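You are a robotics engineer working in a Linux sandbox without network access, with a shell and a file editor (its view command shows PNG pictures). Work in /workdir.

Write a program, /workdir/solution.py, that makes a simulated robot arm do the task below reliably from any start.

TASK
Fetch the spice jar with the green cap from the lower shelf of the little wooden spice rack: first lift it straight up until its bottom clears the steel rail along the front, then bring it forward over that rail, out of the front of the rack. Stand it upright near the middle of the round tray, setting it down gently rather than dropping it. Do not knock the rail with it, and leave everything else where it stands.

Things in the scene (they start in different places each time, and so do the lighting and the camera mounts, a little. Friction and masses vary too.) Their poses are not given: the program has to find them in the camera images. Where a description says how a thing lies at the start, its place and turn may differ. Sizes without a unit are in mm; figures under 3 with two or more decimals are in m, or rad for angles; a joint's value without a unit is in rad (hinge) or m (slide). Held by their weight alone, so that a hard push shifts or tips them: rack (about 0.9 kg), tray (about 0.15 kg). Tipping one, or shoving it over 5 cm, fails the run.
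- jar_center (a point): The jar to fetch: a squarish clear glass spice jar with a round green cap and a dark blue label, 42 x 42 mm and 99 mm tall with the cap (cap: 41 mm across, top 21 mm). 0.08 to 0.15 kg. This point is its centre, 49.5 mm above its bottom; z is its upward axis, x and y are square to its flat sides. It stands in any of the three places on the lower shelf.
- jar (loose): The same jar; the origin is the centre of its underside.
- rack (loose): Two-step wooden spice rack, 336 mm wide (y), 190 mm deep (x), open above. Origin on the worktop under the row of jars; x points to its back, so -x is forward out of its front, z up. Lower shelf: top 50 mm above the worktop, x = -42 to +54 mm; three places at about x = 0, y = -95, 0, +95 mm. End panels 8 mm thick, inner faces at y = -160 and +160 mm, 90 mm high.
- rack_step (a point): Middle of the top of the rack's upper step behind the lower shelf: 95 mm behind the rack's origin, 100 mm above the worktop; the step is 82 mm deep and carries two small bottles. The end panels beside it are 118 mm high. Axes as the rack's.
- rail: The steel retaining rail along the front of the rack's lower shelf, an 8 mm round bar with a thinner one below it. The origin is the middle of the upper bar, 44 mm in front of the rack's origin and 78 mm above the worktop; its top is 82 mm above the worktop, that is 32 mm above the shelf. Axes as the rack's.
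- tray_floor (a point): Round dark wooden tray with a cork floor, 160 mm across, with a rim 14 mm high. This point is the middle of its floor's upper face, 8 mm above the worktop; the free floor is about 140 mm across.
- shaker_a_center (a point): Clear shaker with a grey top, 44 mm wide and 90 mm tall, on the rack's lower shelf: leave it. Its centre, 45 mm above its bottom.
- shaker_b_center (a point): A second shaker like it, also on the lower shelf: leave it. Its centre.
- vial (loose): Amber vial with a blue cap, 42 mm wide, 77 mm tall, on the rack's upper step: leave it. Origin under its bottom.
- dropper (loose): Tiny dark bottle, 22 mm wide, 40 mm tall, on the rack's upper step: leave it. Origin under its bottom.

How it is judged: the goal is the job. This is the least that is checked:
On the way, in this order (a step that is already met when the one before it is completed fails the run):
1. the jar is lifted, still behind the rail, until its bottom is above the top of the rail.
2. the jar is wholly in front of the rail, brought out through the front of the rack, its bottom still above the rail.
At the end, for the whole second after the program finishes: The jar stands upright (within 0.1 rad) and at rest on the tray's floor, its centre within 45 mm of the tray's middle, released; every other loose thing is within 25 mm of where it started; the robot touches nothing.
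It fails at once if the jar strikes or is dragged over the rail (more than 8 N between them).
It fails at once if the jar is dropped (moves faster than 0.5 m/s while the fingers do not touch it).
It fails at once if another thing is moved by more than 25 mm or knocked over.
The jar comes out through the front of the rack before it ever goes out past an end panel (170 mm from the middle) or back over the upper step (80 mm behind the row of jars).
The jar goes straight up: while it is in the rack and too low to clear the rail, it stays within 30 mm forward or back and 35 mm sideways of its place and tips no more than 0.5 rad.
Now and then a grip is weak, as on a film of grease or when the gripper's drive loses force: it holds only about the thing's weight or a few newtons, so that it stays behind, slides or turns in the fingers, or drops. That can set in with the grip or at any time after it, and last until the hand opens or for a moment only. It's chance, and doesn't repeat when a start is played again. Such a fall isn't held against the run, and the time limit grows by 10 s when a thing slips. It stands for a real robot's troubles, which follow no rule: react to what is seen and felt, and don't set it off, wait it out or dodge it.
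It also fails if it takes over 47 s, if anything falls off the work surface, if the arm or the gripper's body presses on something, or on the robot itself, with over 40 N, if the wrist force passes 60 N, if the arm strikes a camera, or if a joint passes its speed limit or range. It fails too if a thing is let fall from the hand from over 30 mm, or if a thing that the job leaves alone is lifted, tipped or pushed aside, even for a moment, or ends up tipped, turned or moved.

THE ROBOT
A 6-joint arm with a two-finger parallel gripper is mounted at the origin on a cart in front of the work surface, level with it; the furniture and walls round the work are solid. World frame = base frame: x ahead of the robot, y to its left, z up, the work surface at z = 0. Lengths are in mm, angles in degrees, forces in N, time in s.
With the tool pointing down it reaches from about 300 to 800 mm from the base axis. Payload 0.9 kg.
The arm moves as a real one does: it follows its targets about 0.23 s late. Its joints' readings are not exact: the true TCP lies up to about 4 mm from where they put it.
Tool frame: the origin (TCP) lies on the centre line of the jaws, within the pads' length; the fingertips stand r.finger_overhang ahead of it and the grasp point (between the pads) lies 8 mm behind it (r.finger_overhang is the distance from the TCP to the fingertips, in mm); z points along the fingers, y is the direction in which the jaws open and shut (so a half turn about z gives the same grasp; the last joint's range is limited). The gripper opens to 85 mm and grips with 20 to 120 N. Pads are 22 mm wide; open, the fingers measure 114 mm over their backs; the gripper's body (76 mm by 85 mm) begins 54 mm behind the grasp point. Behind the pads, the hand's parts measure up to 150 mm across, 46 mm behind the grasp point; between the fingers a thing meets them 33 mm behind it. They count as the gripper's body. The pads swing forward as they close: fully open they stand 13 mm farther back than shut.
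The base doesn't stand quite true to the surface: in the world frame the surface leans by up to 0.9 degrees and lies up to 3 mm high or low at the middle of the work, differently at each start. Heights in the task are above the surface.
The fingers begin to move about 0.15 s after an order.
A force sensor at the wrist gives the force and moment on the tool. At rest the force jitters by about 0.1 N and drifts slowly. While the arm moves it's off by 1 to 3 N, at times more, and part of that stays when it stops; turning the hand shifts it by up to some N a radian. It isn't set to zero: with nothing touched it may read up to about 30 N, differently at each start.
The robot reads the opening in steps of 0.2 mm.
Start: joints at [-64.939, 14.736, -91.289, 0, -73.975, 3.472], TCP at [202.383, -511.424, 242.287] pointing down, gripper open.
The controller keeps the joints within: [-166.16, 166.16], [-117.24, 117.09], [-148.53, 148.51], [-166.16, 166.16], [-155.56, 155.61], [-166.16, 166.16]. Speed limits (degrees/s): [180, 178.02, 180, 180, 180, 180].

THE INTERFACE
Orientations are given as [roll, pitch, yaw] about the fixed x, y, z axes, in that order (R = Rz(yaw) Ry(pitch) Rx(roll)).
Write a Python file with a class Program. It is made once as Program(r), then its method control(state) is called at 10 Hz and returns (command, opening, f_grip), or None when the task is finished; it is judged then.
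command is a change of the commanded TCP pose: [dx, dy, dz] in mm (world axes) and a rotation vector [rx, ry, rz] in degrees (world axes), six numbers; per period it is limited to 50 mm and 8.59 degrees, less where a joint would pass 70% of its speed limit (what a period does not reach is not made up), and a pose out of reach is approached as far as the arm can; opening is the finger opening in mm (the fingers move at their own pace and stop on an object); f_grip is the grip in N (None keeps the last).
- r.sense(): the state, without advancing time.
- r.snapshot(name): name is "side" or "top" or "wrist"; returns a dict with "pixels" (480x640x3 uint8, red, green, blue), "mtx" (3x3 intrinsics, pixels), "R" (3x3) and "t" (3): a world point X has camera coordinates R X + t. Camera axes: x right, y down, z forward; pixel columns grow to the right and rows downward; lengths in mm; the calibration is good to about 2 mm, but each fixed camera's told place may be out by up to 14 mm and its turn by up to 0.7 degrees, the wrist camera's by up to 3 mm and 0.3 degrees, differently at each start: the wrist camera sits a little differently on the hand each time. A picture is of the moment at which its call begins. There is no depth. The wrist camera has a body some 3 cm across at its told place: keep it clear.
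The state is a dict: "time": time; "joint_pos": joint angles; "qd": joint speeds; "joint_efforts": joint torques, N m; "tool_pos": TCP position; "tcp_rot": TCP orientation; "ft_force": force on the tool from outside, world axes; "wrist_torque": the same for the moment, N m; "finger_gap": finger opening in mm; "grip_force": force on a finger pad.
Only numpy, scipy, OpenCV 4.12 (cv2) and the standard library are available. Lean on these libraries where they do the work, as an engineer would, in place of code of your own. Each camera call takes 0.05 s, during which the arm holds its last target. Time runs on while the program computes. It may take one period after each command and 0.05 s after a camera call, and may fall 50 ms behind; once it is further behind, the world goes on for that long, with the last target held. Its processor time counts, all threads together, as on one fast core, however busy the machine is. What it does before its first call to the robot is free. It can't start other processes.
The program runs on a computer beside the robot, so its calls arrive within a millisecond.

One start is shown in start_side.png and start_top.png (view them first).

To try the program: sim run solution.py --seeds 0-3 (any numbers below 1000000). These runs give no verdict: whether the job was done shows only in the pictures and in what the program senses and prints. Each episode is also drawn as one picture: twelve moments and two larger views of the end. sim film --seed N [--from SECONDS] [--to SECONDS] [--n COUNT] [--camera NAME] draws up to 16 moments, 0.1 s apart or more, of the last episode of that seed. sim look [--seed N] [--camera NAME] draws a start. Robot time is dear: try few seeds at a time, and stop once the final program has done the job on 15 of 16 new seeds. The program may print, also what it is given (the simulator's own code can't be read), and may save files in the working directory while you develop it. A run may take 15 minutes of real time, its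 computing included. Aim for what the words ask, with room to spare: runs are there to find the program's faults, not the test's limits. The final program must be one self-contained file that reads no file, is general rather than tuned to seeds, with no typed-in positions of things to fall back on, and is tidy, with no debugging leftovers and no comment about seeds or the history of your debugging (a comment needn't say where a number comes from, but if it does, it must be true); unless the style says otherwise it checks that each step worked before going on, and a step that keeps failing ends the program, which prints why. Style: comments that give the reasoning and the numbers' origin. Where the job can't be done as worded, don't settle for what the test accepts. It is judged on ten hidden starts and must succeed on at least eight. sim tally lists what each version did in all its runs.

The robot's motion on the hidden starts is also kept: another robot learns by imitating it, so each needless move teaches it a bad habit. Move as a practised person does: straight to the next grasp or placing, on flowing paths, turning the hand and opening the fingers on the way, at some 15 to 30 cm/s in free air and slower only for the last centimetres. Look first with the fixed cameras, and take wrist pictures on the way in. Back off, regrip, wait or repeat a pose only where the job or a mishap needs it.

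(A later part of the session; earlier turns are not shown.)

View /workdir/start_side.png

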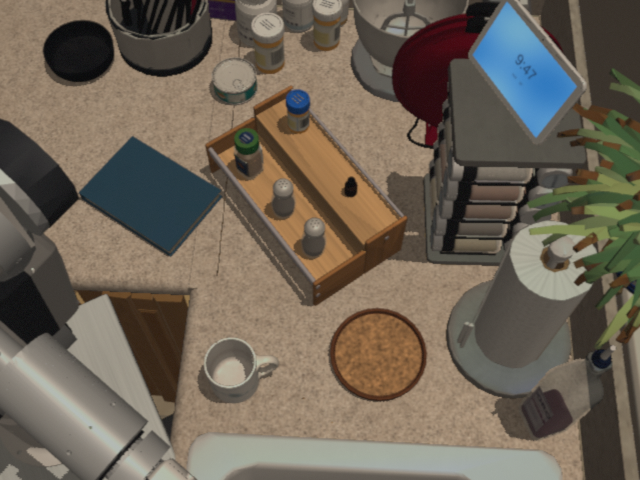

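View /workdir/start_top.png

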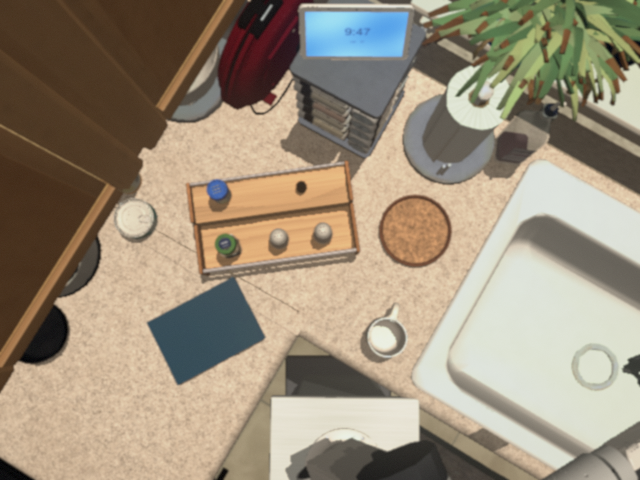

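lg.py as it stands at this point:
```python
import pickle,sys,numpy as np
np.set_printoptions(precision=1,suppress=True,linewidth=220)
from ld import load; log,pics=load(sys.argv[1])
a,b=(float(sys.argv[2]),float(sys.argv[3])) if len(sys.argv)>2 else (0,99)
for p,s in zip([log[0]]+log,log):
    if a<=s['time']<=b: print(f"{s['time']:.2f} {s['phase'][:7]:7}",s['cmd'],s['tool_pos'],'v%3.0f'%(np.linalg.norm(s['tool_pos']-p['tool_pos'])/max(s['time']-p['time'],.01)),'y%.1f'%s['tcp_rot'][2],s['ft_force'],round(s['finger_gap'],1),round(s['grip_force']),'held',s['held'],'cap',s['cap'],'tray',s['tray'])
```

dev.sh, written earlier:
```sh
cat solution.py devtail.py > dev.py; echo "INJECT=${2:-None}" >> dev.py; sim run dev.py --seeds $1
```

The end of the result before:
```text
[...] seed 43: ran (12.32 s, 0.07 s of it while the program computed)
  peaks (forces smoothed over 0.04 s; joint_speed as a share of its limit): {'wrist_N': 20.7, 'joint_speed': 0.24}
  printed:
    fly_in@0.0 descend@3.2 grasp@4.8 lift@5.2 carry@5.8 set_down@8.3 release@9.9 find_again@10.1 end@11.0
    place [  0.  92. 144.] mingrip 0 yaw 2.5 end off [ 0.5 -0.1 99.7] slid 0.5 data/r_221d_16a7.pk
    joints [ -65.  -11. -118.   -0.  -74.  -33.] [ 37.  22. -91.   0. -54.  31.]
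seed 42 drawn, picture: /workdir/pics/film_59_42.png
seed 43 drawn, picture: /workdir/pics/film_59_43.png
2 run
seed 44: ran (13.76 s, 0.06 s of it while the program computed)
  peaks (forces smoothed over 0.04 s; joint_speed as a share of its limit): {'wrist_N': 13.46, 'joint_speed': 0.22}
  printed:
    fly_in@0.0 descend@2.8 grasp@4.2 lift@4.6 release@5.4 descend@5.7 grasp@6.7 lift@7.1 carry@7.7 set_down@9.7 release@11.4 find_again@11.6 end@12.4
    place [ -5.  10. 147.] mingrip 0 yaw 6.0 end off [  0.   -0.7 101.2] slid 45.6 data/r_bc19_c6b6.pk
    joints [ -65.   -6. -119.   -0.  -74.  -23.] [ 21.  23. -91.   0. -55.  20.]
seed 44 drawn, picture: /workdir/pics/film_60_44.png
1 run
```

```bash
cd /workdir; python3 lg.py data/r_bc19_c6b6.pk 4.4 7.2 | cut -c1-150; python3 lg.py data/r_9d17_3a04.pk 6.4 8.4 | cut -c1-125; sim film --seed 20 --from 8.8 --to 20 --n 12 --camera side; mv data/r_* lying/;  sh dev.sh 45-46 "('lift',0.4,0.0,0.25,41.8)";  sh dev.sh 47-48 "('set_down',0.4,0.4,0.25,41.8)"
```

```text
4.41 grasp   [480.2 133.9 120.7] [480.3 134.4 122.8] v 12 y3.0 [ 5.1 -2.3  2.9] 60.3 0 held None cap [480.2 133.9 149.7] tray [ 514.  -165.7    8. ]
4.51 grasp   [480.2 133.9 120.7] [480.3 134.3 122.1] v  7 y3.0 [ 4.5 -4.3  5.5] 45.4 2 held None cap [480.2 133.9 149.7] tray [ 514.  -165.7    8. ]
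4.61 lift    [480.2 133.9 124. ] [480.7 134.3 122.2] v  4 y3.0 [ 4.  -0.9 16.4] 40.6 36 held [  0.8  -2.1 -28.7] cap [481.2 136.4 150.9] tray [ 514.  
4.76 lift    [480.2 133.9 139.6] [480.7 134.3 122.2] v  0 y3.1 [ 3.9 -0.8 16.4] 40.6 36 held [  0.8  -2.1 -28.7] cap [481.2 136.4 150.9] tray [ 514.  
4.91 lift    [480.2 133.9 162. ] [480.6 134.2 122.2] v  1 y3.1 [ 5.3 -0.1 12.7] 40.6 36 held [  0.8  -2.1 -28.7] cap [481.2 136.4 150.9] tray [ 514.  
5.06 lift    [480.2 133.9 182.6] [477.4 133.1 127.9] v 44 y3.1 [ 4.6 -2.   1.4] 40.6 35 held [  0.9  -2.  -28.9] cap [481.2 136.4 150.9] tray [ 514.  
5.21 lift    [480.2 133.9 168.1] [479.8 133.9 148.1] v136 y3.1 [ 4.9 -2.   3.3] 41.9 0 held [-0.7 -2.4 -1.1] cap [481.2 136.4 150.9] tray [ 514.  -165
5.36 release [480.2 133.9 188.5] [481.  134.2 168.5] v136 y3.1 [ 4.4 -1.9  4.1] 41.9 0 held [-5.9 -1.1 16.7] cap [481.2 136.4 150.9] tray [ 514.  -165
5.51 release [480.2 133.9 188.5] [480.7 133.9 172. ] v 24 y3.0 [ 4.5 -2.3  2.2] 41.9 0 held [-5.9 -1.1 16.7] cap [481.2 136.4 150.9] tray [ 514.  -165
5.61 release [480.2 133.9 188.5] [479.7 133.4 175.8] v 40 y3.0 [ 4.5 -2.7  3.1] 41.9 0 held [-5.9 -1.1 16.7] cap [481.2 136.4 150.9] tray [ 514.  -165
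5.71 descend [480.1 134.  186.4] [480.5 133.6 182.4] v 67 y3.0 [ 4.  -2.1  3.7] 48.0 0 held [-5.9 -1.1 16.7] cap [475.1 134.9 151.7] tray [ 514.  -165
5.86 descend [479.2 134.1 175.2] [480.5 133.6 187. ] v 31 y3.0 [ 5.  -2.2  3.2] 65.9 0 held [-5.9 -1.1 16.7] cap [475.2 134.8 151.8] tray [ 514.  -165
6.01 descend [477.7 134.3 154.9] [480.4 133.6 187.4] v  2 y3.1 [ 4.7 -2.5  3. ] 65.9 0 held [-5.9 -1.1 16.7] cap [475.2 134.8 151.6] tray [ 514.  -165
6.16 descend [476.2 134.6 134.7] [481.9 134.1 184.8] v 20 y3.5 [ 4.5 -2.1  3.7] 65.9 0 held [-5.9 -1.1 16.7] cap [475.2 134.8 150.9] tray [ 514.  -165
6.31 descend [475.5 134.7 126.2] [480.  133.4 168.4] v110 y4.3 [ 4.7 -3.9  4. ] 65.9 0 held [-5.9 -1.1 16.7] cap [475.2 134.8 150.9] tray [ 514.  -165
6.41 descend [475.2 134.8 122.5] [478.8 133.  154.6] v139 y5.1 [ 4.5 -3.1  3.2] 65.9 0 held [-5.9 -1.1 16.7] cap [475.2 134.8 150.9] tray [ 514.  -165
6.51 descend [475.2 134.8 121.9] [477.3 132.9 141.5] v132 y5.8 [ 4.1 -3.4  3.2] 65.9 0 held [-5.9 -1.1 16.7] cap [475.2 134.8 150.9] tray [ 514.  -165
6.61 descend [475.2 134.8 121.9] [476.3 133.3 132.4] v 92 y6.4 [ 4.7 -2.2  2.4] 65.9 0 held [-5.9 -1.1 16.7] cap [475.2 134.8 150.9] tray [ 514.  -165
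6.71 grasp   [475.2 134.8 121.9] [475.8 133.8 127.3] v 51 y6.8 [ 4.  -2.7  3.3] 65.9 0 held [-5.9 -1.1 16.7] cap [475.2 134.8 150.9] tray [ 514.  -165
6.81 grasp   [475.2 134.8 121.9] [475.7 134.2 125. ] v 24 y7.1 [ 4.6 -2.2  2.9] 65.9 0 held [-5.9 -1.1 16.7] cap [475.2 134.8 150.9] tray [ 514.  -165
6.91 grasp   [475.2 134.8 121.9] [475.6 134.3 123.9] v 11 y7.2 [ 4.5 -2.3  3. ] 60.3 0 held [-5.9 -1.1 16.7] cap [475.2 134.8 150.9] tray [ 514.  -165
7.01 grasp   [475.2 134.8 121.9] [475.5 134.4 123.3] v  6 y7.2 [ 4.5 -2.2  3. ] 45.4 0 held [-5.9 -1.1 16.7] cap [475.2 134.8 150.9] tray [ 514.  -165
7.11 lift    [475.2 134.8 125.2] [475.7 134.5 123.3] v  2 y7.2 [ 4.6 -2.5 15.9] 40.6 36 held [  0.2  -2.  -27.7] cap [475.6 136.5 151. ] tray [ 514.  
6.40 carry   [ 446.3 -125.1  196.8] [381.6 -57.3 199.4] v210 y7.1 [-5.4 -4.9  1. ] 40.6 35 held [  0.5  -1.2 -28. ] cap [463.
6.55 set_dow [ 468.7 -146.8  194.7] [404.  -81.7 199.6] v221 y7.1 [-5.4 -5.  -1.1] 40.6 35 held [  0.5  -1.2 -28. ] cap [463.
6.70 set_dow [ 481.9 -158.6  181.2] [ 428.2 -105.8  199.7] v227 y7.1 [-5.7 -4.  -1.1] 40.6 35 held [  0.6  -1.2 -28. ] cap [4
6.85 set_dow [ 486.  -160.7  155.8] [ 451.7 -128.5  198.3] v218 y7.1 [-4.5 -4.9  0.6] 40.6 35 held [  0.5  -1.2 -27.9] cap [4
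7.00 set_dow [ 486.2 -160.8  132.8] [ 468.8 -145.5  189.9] v170 y7.0 [-4.5 -5.8  0.4] 40.6 35 held [  0.5  -1.2 -27.9] cap [4
7.15 set_dow [ 486.2 -160.9  110.4] [ 479.  -154.4  172. ] v150 y7.0 [-4.8 -5.  -0.3] 40.6 35 held [  0.6  -1.2 -28. ] cap [4
7.30 set_dow [ 486.2 -160.8   93.6] [ 486.3 -159.1  151.3] v150 y7.0 [-4.4 -5.3  0.1] 40.6 35 held [  0.3  -1.2 -27.7] cap [4
7.45 set_dow [ 486.2 -160.8   87.3] [ 487.5 -160.4  128.5] v152 y7.0 [-5.4 -5.1  0.4] 40.6 35 held [  0.4  -1.2 -27.8] cap [4
7.60 set_dow [ 486.2 -160.8   85.8] [ 487.  -160.8  108.2] v136 y7.0 [-5.3 -4.6 -0.5] 40.6 35 held [  0.4  -1.2 -27.8] cap [4
7.75 set_dow [ 486.2 -160.8   84.6] [ 486.5 -161.    95.4] v 85 y7.0 [-5.8 -5.4 -0.2] 40.6 35 held [  0.4  -1.2 -27.8] cap [4
7.85 set_dow [ 486.2 -160.8   83.4] [ 486.5 -161.2   91.1] v 44 y7.0 [-5.4 -5.5  0.2] 40.6 35 held [  0.4  -1.2 -27.8] cap [4
7.95 set_dow [ 486.2 -160.8   82.2] [ 486.6 -161.2   88.5] v 26 y6.9 [-5.8 -5.1  2.4] 41.5 0 held [  0.4  -1.2 -27.8] cap [46
8.05 release [ 486.2 -160.8   87.5] [ 487.  -161.4   87.5] v 11 y6.9 [-7.2 -4.8 23.9] 40.4 34 held [  0.4  -1.2 -27.8] cap [4
8.15 release [ 486.2 -160.8   87.5] [ 487.2 -161.5   87.5] v  2 y6.9 [-8.6 -3.2 26. ] 40.4 35 held [  0.4  -1.2 -27.8] cap [4
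8.25 find_ag [ 486.2 -160.8   90.8] [ 487.1 -161.4   87. ] v  6 y6.9 [-5.1 -4.8  2.8] 46.4 0 held [  0.4  -1.2 -27.8] cap [ 4
8.40 find_ag [ 486.2 -160.8   99.8] [ 487.  -161.4   86.8] v  1 y6.9 [-5.5 -5.2  1.8] 65.7 0 held [  0.4  -1.2 -27.8] cap [ 4
picture: /workdir/pics/part_2_20.png
seed 45: ran (8.02 s, 0.07 s of it while the program computed)
  peaks (forces smoothed over 0.04 s; joint_speed as a share of its limit): {'wrist_N': 8.61, 'joint_speed': 0.22}
  printed:
    Stopped: the jar has fallen where the fingers have no room beside the rack
    fly_in@0.0 descend@2.5 grasp@3.9 lift@4.3 carry@4.9 release@5.4 find_again@5.8 end@6.7
    place [  4. -92. 145.] mingrip 0 yaw 6.0 end off [-72.6 309.7  13. ] slid 69.4 data/r_3321_23e2.pk
    joints [ -65.   -4. -113.    0.  -76.   -5.] [  8.  15. -91.   0. -57.   3.]
seed 46: ran (16.17 s, 0.07 s of it while the program computed)
  peaks (forces smoothed over 0.04 s; joint_speed as a share of its limit): {'wrist_N': 19.31, 'joint_speed': 0.23}
  printed:
    fly_in@0.0 descend@2.8 grasp@4.2 lift@4.6 carry@5.2 release@5.7 find_again@6.1 descend@7.0 grasp@9.0 lift@9.4 carry@10.0 set_down@12.0 release@13.8 find_again@14.0 end@14.8
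    place [  1.  -3. 148.] mingrip 0 yaw 6.5 end off [-0.2 -0.1 99.3] slid 71.7 data/r_857b_9bf9.pk
    joints [ -65.   -9. -121.   -0.  -76.  -33.] [ 24.  22. -91.   0. -54.  16.]
seed 45 drawn, picture: /workdir/pics/film_62_45.png
seed 46 drawn, picture: /workdir/pics/film_62_46.png
2 run
seed 47: ran (14.47 s, 0.07 s of it while the program computed)
  peaks (forces smoothed over 0.04 s; joint_speed as a share of its limit): {'wrist_N': 21.38, 'joint_speed': 0.21}
  printed:
    fly_in@0.0 descend@2.6 grasp@4.0 lift@4.4 set_down@5.2 release@6.4 descend@6.7 grasp@7.5 lift@7.9 carry@8.5 set_down@10.3 release@12.1 find_again@12.3 end@13.1
    place [  4. -91. 150.] mingrip 0 yaw 1.5 end off [  0.4  -0.9 101.3] slid 23.2 data/r_2833_5ba4.pk
    joints [ -65.   -4. -118.   -0.  -74.  -31.] [ 11.  26. -91.   0. -55.   9.]
seed 48: ran (10.98 s, 0.08 s of it while the program computed)
  peaks (forces smoothed over 0.04 s; joint_speed as a share of its limit): {'wrist_N': 29.39, 'joint_speed': 0.22}
  printed:
    fly_in@0.0 descend@2.8 grasp@4.2 lift@4.6 carry@5.2 set_down@7.2 release@8.6 find_again@8.8 end@9.6
    place [  5. -10. 150.] mingrip 0 yaw 11.5 end off [-0.  -0.3 98.6] slid 0.5 data/r_48e3_8950.pk
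    joints [ -65.   -6. -119.   -0.  -74.  -29.] [ 19.  23. -91.   0. -55.   8.]
seed 47 drawn, picture: /workdir/pics/film_64_47.png
seed 48 drawn, picture: /workdir/pics/film_64_48.png
2 run
```

View /workdir/pics/film_62_45.png

View /workdir/pics/part_2_20.png

```bash
cd /workdir; python3 lg.py data/r_2833_5ba4.pk 4.3 8.6 | cut -c1-125;python3 lg.py data/r_3321_23e2.pk 4.3 6 | cut -c1-125; python3 lg.py data/r_48e3_8950.pk 7.5 9 | cut -c1-125
```

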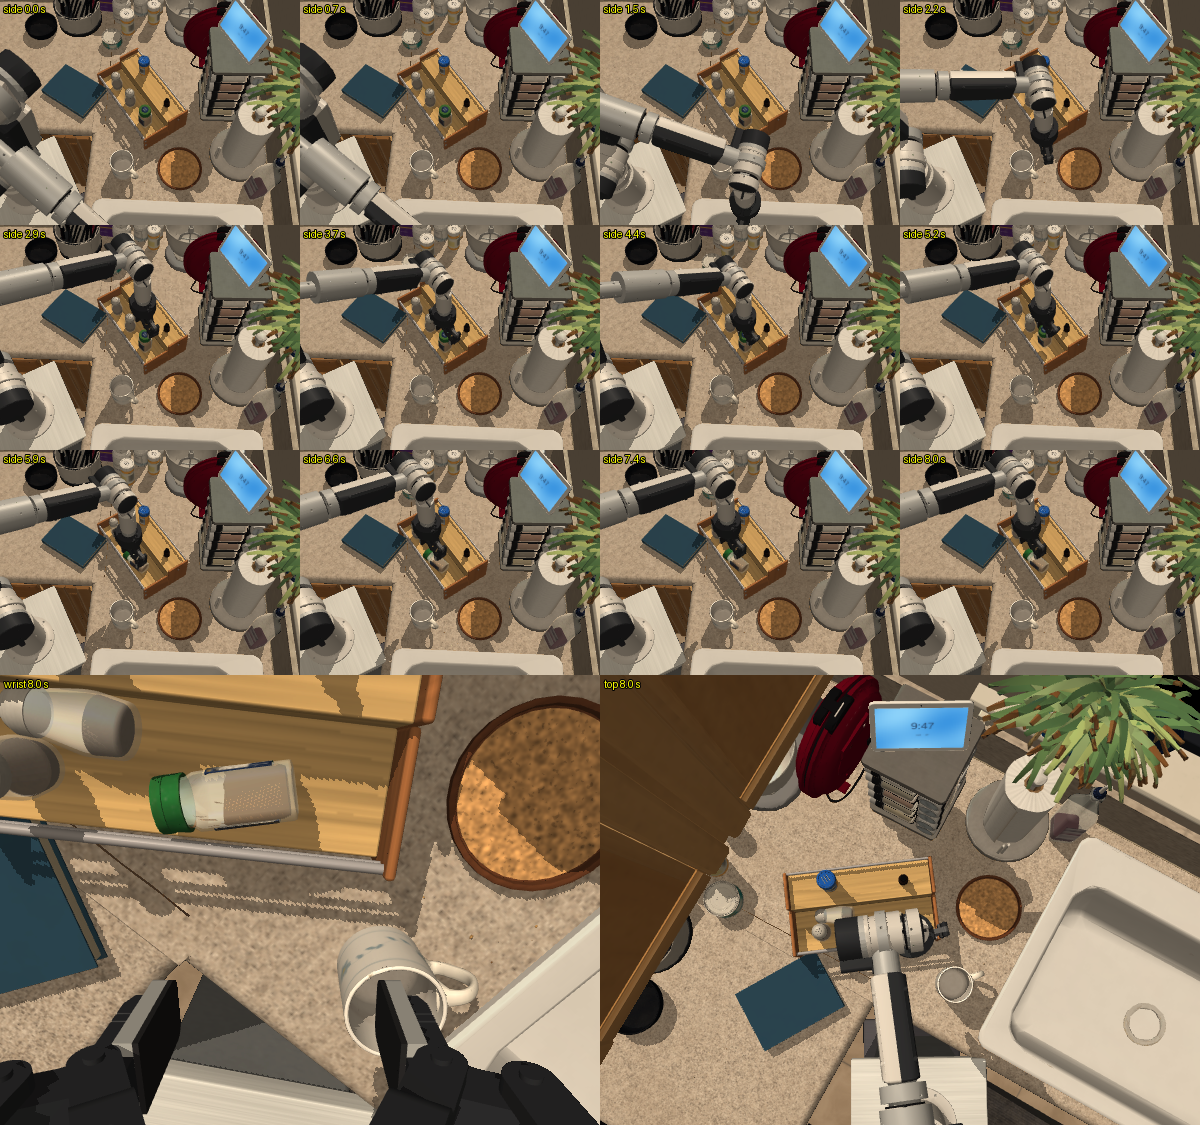

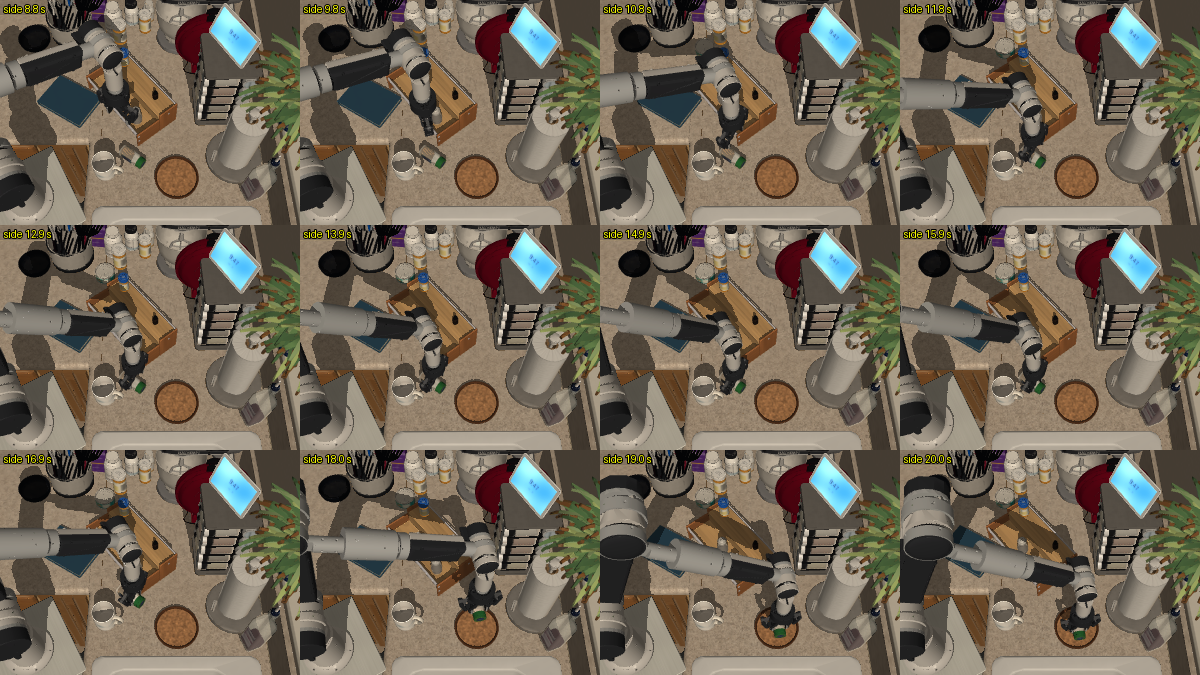

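```text
4.33 grasp   [496.7  48.6 117.6] [497.2  48.2 119.2] v  8 y20.0 [-5.2  0.7  1.9] 45.4 0 held None cap [496.7  48.6 146.6] tra
4.42 lift    [496.7  48.6 120.8] [497.3  48.3 119.1] v  2 y20.0 [-5.  -0.2  9.4] 40.6 35 held [  0.8  -0.5 -29.3] cap [497.8 
4.58 lift    [496.7  48.6 136.5] [497.2  48.3 119. ] v  1 y20.0 [-5.7  0.8  3.4] 40.6 35 held [  0.8  -0.5 -29.4] cap [497.8 
4.72 lift    [496.7  48.6 158.8] [497.   48.4 119. ] v  1 y20.1 [-4.5  1.2  2. ] 41.1 8 held [  0.8  -0.5 -29.4] cap [497.8  
4.88 lift    [496.7  48.6 145.4] [494.   47.9 125.4] v 47 y20.1 [-4.9  1.3  0.7] 41.1 8 held [  1.2  -0.6 -23.6] cap [497.8  
5.03 lift    [496.7  48.6 145.4] [496.6  48.3 144.3] v127 y20.1 [-4.7  0.8  0.7] 37.8 106 held [ 0.  -0.4 -6.6] cap [497.8  4
5.17 set_dow [496.8  48.6 145.5] [497.3  48.4 148.4] v 28 y20.1 [-4.7  1.4  0.6] 37.8 102 held [-0.1 -0.4 -6.2] cap [497.8  4
5.33 set_dow [497.2  48.6 145.7] [497.3  48.4 148.4] v  0 y20.1 [-5.   1.3  0.5] 37.8 102 held [-0.1 -0.4 -6.2] cap [497.8  4
5.47 set_dow [497.8  48.6 146. ] [497.3  48.4 148.3] v  0 y20.1 [-4.9  1.3  0.6] 37.8 102 held [-0.1 -0.4 -6.2] cap [497.8  4
5.62 set_dow [498.   48.6 146.2] [497.3  48.4 147.3] v  7 y20.1 [-4.7  1.2  0.4] 37.8 102 held [-0.1 -0.4 -6.3] cap [497.8  4
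5.78 set_dow [498.   48.6 145. ] [497.1  48.4 146.5] v  6 y20.1 [-4.6  1.1  0.2] 37.8 102 held [-0.  -0.4 -6.3] cap [497.8  4
5.92 set_dow [498.   48.6 143.8] [497.   48.4 146. ] v  3 y20.1 [-4.9  0.9  0.3] 37.8 102 held [-0.  -0.4 -6.3] cap [497.8  4
6.03 set_dow [498.   48.6 142.6] [497.2  48.4 145.7] v  4 y20.1 [-5.   1.1  0.3] 37.8 102 held [-0.  -0.4 -6.3] cap [497.8  4
6.12 set_dow [498.   48.6 141.4] [497.5  48.5 145.1] v  7 y20.1 [-4.8  1.   0.3] 37.8 102 held [-0.  -0.4 -6.3] cap [497.8  4
6.22 set_dow [498.   48.6 140.2] [498.   48.5 144.4] v  8 y20.1 [-5.1  0.8  1.6] 41.5 0 held [-0.  -0.4 -6.3] cap [497.8  49.
6.33 set_dow [498.   48.6 139. ] [498.5  48.6 143.8] v  8 y20.1 [-5.4  1.4  2.2] 41.7 0 held [-0.  -0.4 -6.3] cap [497.8  49.
6.42 release [498.   48.6 144. ] [499.5  48.8 144. ] v 10 y20.1 [-9.8  2.3 28.1] 38.0 98 held [-0.  -0.4 -6.3] cap [497.8  49
6.53 release [498.   48.6 144. ] [499.7  48.8 144.1] v  2 y20.1 [-9.8  2.2 22.8] 37.8 98 held [-0.  -0.4 -6.3] cap [497.8  49
6.62 release [498.   48.6 144. ] [499.8  48.8 143.8] v  3 y20.1 [-3.8  1.1  3.2] 43.9 0 held [-0.  -0.4 -6.3] cap [497.8  49.
6.72 descend [498.1  48.7 142.5] [499.8  48.8 143.7] v  1 y20.1 [-4.7  0.9  2.1] 58.5 0 held [-0.  -0.4 -6.3] cap [499.2  49.
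6.88 descend [498.3  48.8 137.9] [499.5  48.8 143.7] v  2 y20.1 [-5.   1.   1.8] 65.9 0 held [-0.  -0.4 -6.3] cap [499.2  49.
6.97 descend [498.7  49.1 130.9] [499.4  48.8 143.7] v  2 y20.1 [-4.8  0.9  2.1] 65.9 0 held [-0.  -0.4 -6.3] cap [499.2  49.
7.08 descend [499.   49.3 124.2] [498.5  48.6 142.8] v 13 y20.1 [-4.9  1.   2.3] 65.9 0 held [-0.  -0.4 -6.3] cap [499.2  49.
7.17 descend [499.2  49.5 120.5] [498.8  48.7 138.8] v 40 y20.1 [-4.8  0.9  2.6] 65.9 0 held [-0.  -0.4 -6.3] cap [499.2  49.
7.28 descend [499.2  49.5 119.6] [498.8  48.7 132.7] v 60 y20.1 [-4.8  0.4  2.1] 65.9 0 held [-0.  -0.4 -6.3] cap [499.2  49.
7.38 descend [499.2  49.5 119.6] [498.8  48.7 127.2] v 56 y20.1 [-4.7  0.6  2.2] 65.9 0 held [-0.  -0.4 -6.3] cap [499.2  49.
7.47 grasp   [499.2  49.5 119.6] [499.   48.7 123.6] v 36 y20.1 [-4.9  1.2  1.4] 65.9 0 held [-0.  -0.4 -6.3] cap [499.2  49.
7.58 grasp   [499.2  49.5 119.6] [499.2  48.7 121.8] v 18 y20.1 [-4.8  1.2  1.8] 65.9 0 held [-0.  -0.4 -6.3] cap [499.2  49.
7.67 grasp   [499.2  49.5 119.6] [499.3  48.8 121. ] v  8 y20.1 [-4.8  1.2  2.1] 60.3 0 held [-0.  -0.4 -6.3] cap [499.2  49.
7.78 grasp   [499.2  49.5 119.6] [499.4  48.8 120.7] v  4 y20.0 [-4.7  1.1  1.9] 45.4 0 held [-0.  -0.4 -6.3] cap [499.2  49.
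7.88 lift    [499.2  49.5 122.9] [499.6  48.8 120.7] v  2 y20.0 [-5.2  1.4 11. ] 40.6 36 held [  0.3  -0.5 -27.6] cap [499.6 
8.03 lift    [499.2  49.5 138.5] [499.6  48.8 120.7] v  0 y20.0 [-5.1  1.4 11. ] 40.6 36 held [  0.3  -0.5 -27.6] cap [499.6 
8.18 lift    [499.2  49.5 160.9] [499.5  48.8 120.7] v  1 y20.0 [-3.4  1.3  8.9] 40.6 36 held [  0.3  -0.5 -27.6] cap [499.6 
8.32 lift    [499.2  49.5 181.4] [496.3  48.3 126.7] v 45 y20.0 [-4.7  1.8 -0.6] 40.6 35 held [  0.5  -0.5 -27.8] cap [499.6 
8.47 carry   [496.   49.4 190.4] [498.7  48.9 146.9] v135 y20.1 [-4.5  1.3 -0.2] 40.6 35 held [  0.3  -0.5 -27.6] cap [499.6 
4.33 lift    [469.4  27.8 128.3] [469.9  27.6 126.4] v  2 y12.5 [ 2.4 -5.   4.5] 40.6 35 held [  0.2  -0.2 -26.9] cap [470.  
4.47 lift    [469.4  27.8 144. ] [469.9  27.6 126.4] v  0 y12.5 [ 2.3 -5.1  4.4] 40.6 35 held [  0.2  -0.2 -26.9] cap [470.  
4.62 lift    [469.4  27.8 166.3] [469.7  27.6 126.4] v  1 y12.5 [ 4.1 -5.   3. ] 40.6 35 held [  0.2  -0.2 -26.9] cap [470.  
4.78 lift    [469.4  27.8 186.9] [466.6  27.2 132.5] v 46 y12.5 [ 2.6 -6.1 -6.3] 40.6 35 held [  0.4  -0.1 -27.1] cap [470.  
4.92 carry   [466.3  27.5 195.9] [469.   27.5 152.5] v134 y12.5 [ 3.  -4.9 -6.2] 40.6 35 held [  0.3  -0.2 -27. ] cap [470.  
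5.08 carry   [449.1  25.7 196.4] [469.8  27.6 173.2] v138 y12.5 [ 3.5 -5.8 -5. ] 40.6 35 held [  0.2  -0.2 -26.8] cap [470.  
5.22 carry   [418.   22.3 211. ] [467.8  27.4 187.5] v 97 y12.5 [ 3.3 -5.3 -4.3] 41.7 0 held [-0.   0.1  6.6] cap [470.   27.
5.38 release [418.   22.3 216.1] [458.9  26.4 196.1] v 82 y12.6 [ 2.8 -4.8 -4.5] 41.7 0 held [ 12.8 -30.1  42.3] cap [470.   
5.53 release [418.   22.3 216.1] [437.3  24.1 205.6] v158 y12.6 [ 1.3 -5.5 -4.5] 28.5 0 held [ 12.8 -30.1  42.3] cap [470.   
5.62 release [418.   22.3 216.1] [428.5  23.2 212.1] v110 y12.6 [ 2.8 -5.3 -4. ] 26.9 0 held [ 12.8 -30.1  42.3] cap [470.   
5.72 release [418.   22.3 216.1] [423.5  22.7 214.9] v 57 y12.6 [ 2.6 -5.7 -3.7] 41.7 0 held [ 12.8 -30.1  42.3] cap [470.   
5.83 find_ag [418.   22.3 219.3] [420.8  22.3 215.6] v 29 y12.6 [ 2.9 -5.4 -4.3] 56.5 0 held [ 12.8 -30.1  42.3] cap [470.   
5.97 find_ag [418.   22.3 228.4] [419.   22.1 216.1] v 13 y12.5 [ 3.1 -5.3 -4.3] 65.9 0 held [ 12.8 -30.1  42.3] cap [470.   
7.63 set_dow [ 509.9 -186.5  132.5] [ 497.  -171.4  184.5] v156 y12.1 [-3.9  0.7 -2.1] 40.6 35 held [  0.2  -1.8 -27.2] cap [
7.78 set_dow [ 509.9 -186.6  110. ] [ 505.  -181.   168.2] v137 y12.1 [-3.5  1.  -1.8] 40.6 35 held [  0.2  -1.8 -27.2] cap [
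7.93 set_dow [ 509.9 -186.7   92.9] [ 510.7 -185.4  149.3] v135 y12.1 [-3.1  0.4 -1.3] 40.6 35 held [  0.1  -1.8 -27.1] cap [
8.08 set_dow [ 509.9 -186.7   86.6] [ 510.9 -186.5  126.6] v152 y12.1 [-4.7  0.9 -1.2] 40.6 35 held [  0.2  -1.8 -27.2] cap [
8.23 set_dow [ 509.8 -186.7   85. ] [ 510.3 -186.9  106.7] v133 y12.1 [-4.2  0.3 -3.8] 40.6 35 held [  0.3  -1.8 -27.3] cap [
8.38 set_dow [ 509.8 -186.7   83.8] [ 510.2 -187.    94.5] v 81 y12.0 [-3.8  0.4 -1.3] 41.7 0 held [  0.3  -1.8 -27.3] cap [4
8.48 set_dow [ 509.8 -186.7   82.6] [ 510.2 -187.    90.3] v 42 y12.0 [-4.1  1.4 -1.4] 41.7 0 held [  0.3  -1.8 -27.3] cap [4
8.58 release [ 509.8 -186.7   88.7] [ 510.5 -187.1   88.7] v 17 y12.0 [-5.9  3.4 25.5] 40.4 34 held [  0.3  -1.8 -27.3] cap [
8.68 release [ 509.8 -186.7   88.7] [ 510.7 -187.1   88.7] v  3 y12.0 [-7.6  5.1 28. ] 40.4 34 held [  0.3  -1.8 -27.3] cap [
8.78 find_ag [ 509.8 -186.7   91.9] [ 510.7 -187.2   88. ] v  7 y12.0 [-2.8  0.4  0.2] 46.2 0 held [  0.3  -1.8 -27.3] cap [ 
8.93 find_ag [ 509.8 -186.7  101. ] [ 510.6 -187.1   87.7] v  2 y12.0 [-3.8  0.5 -1.1] 65.7 0 held [  0.3  -1.8 -27.3] cap [
```

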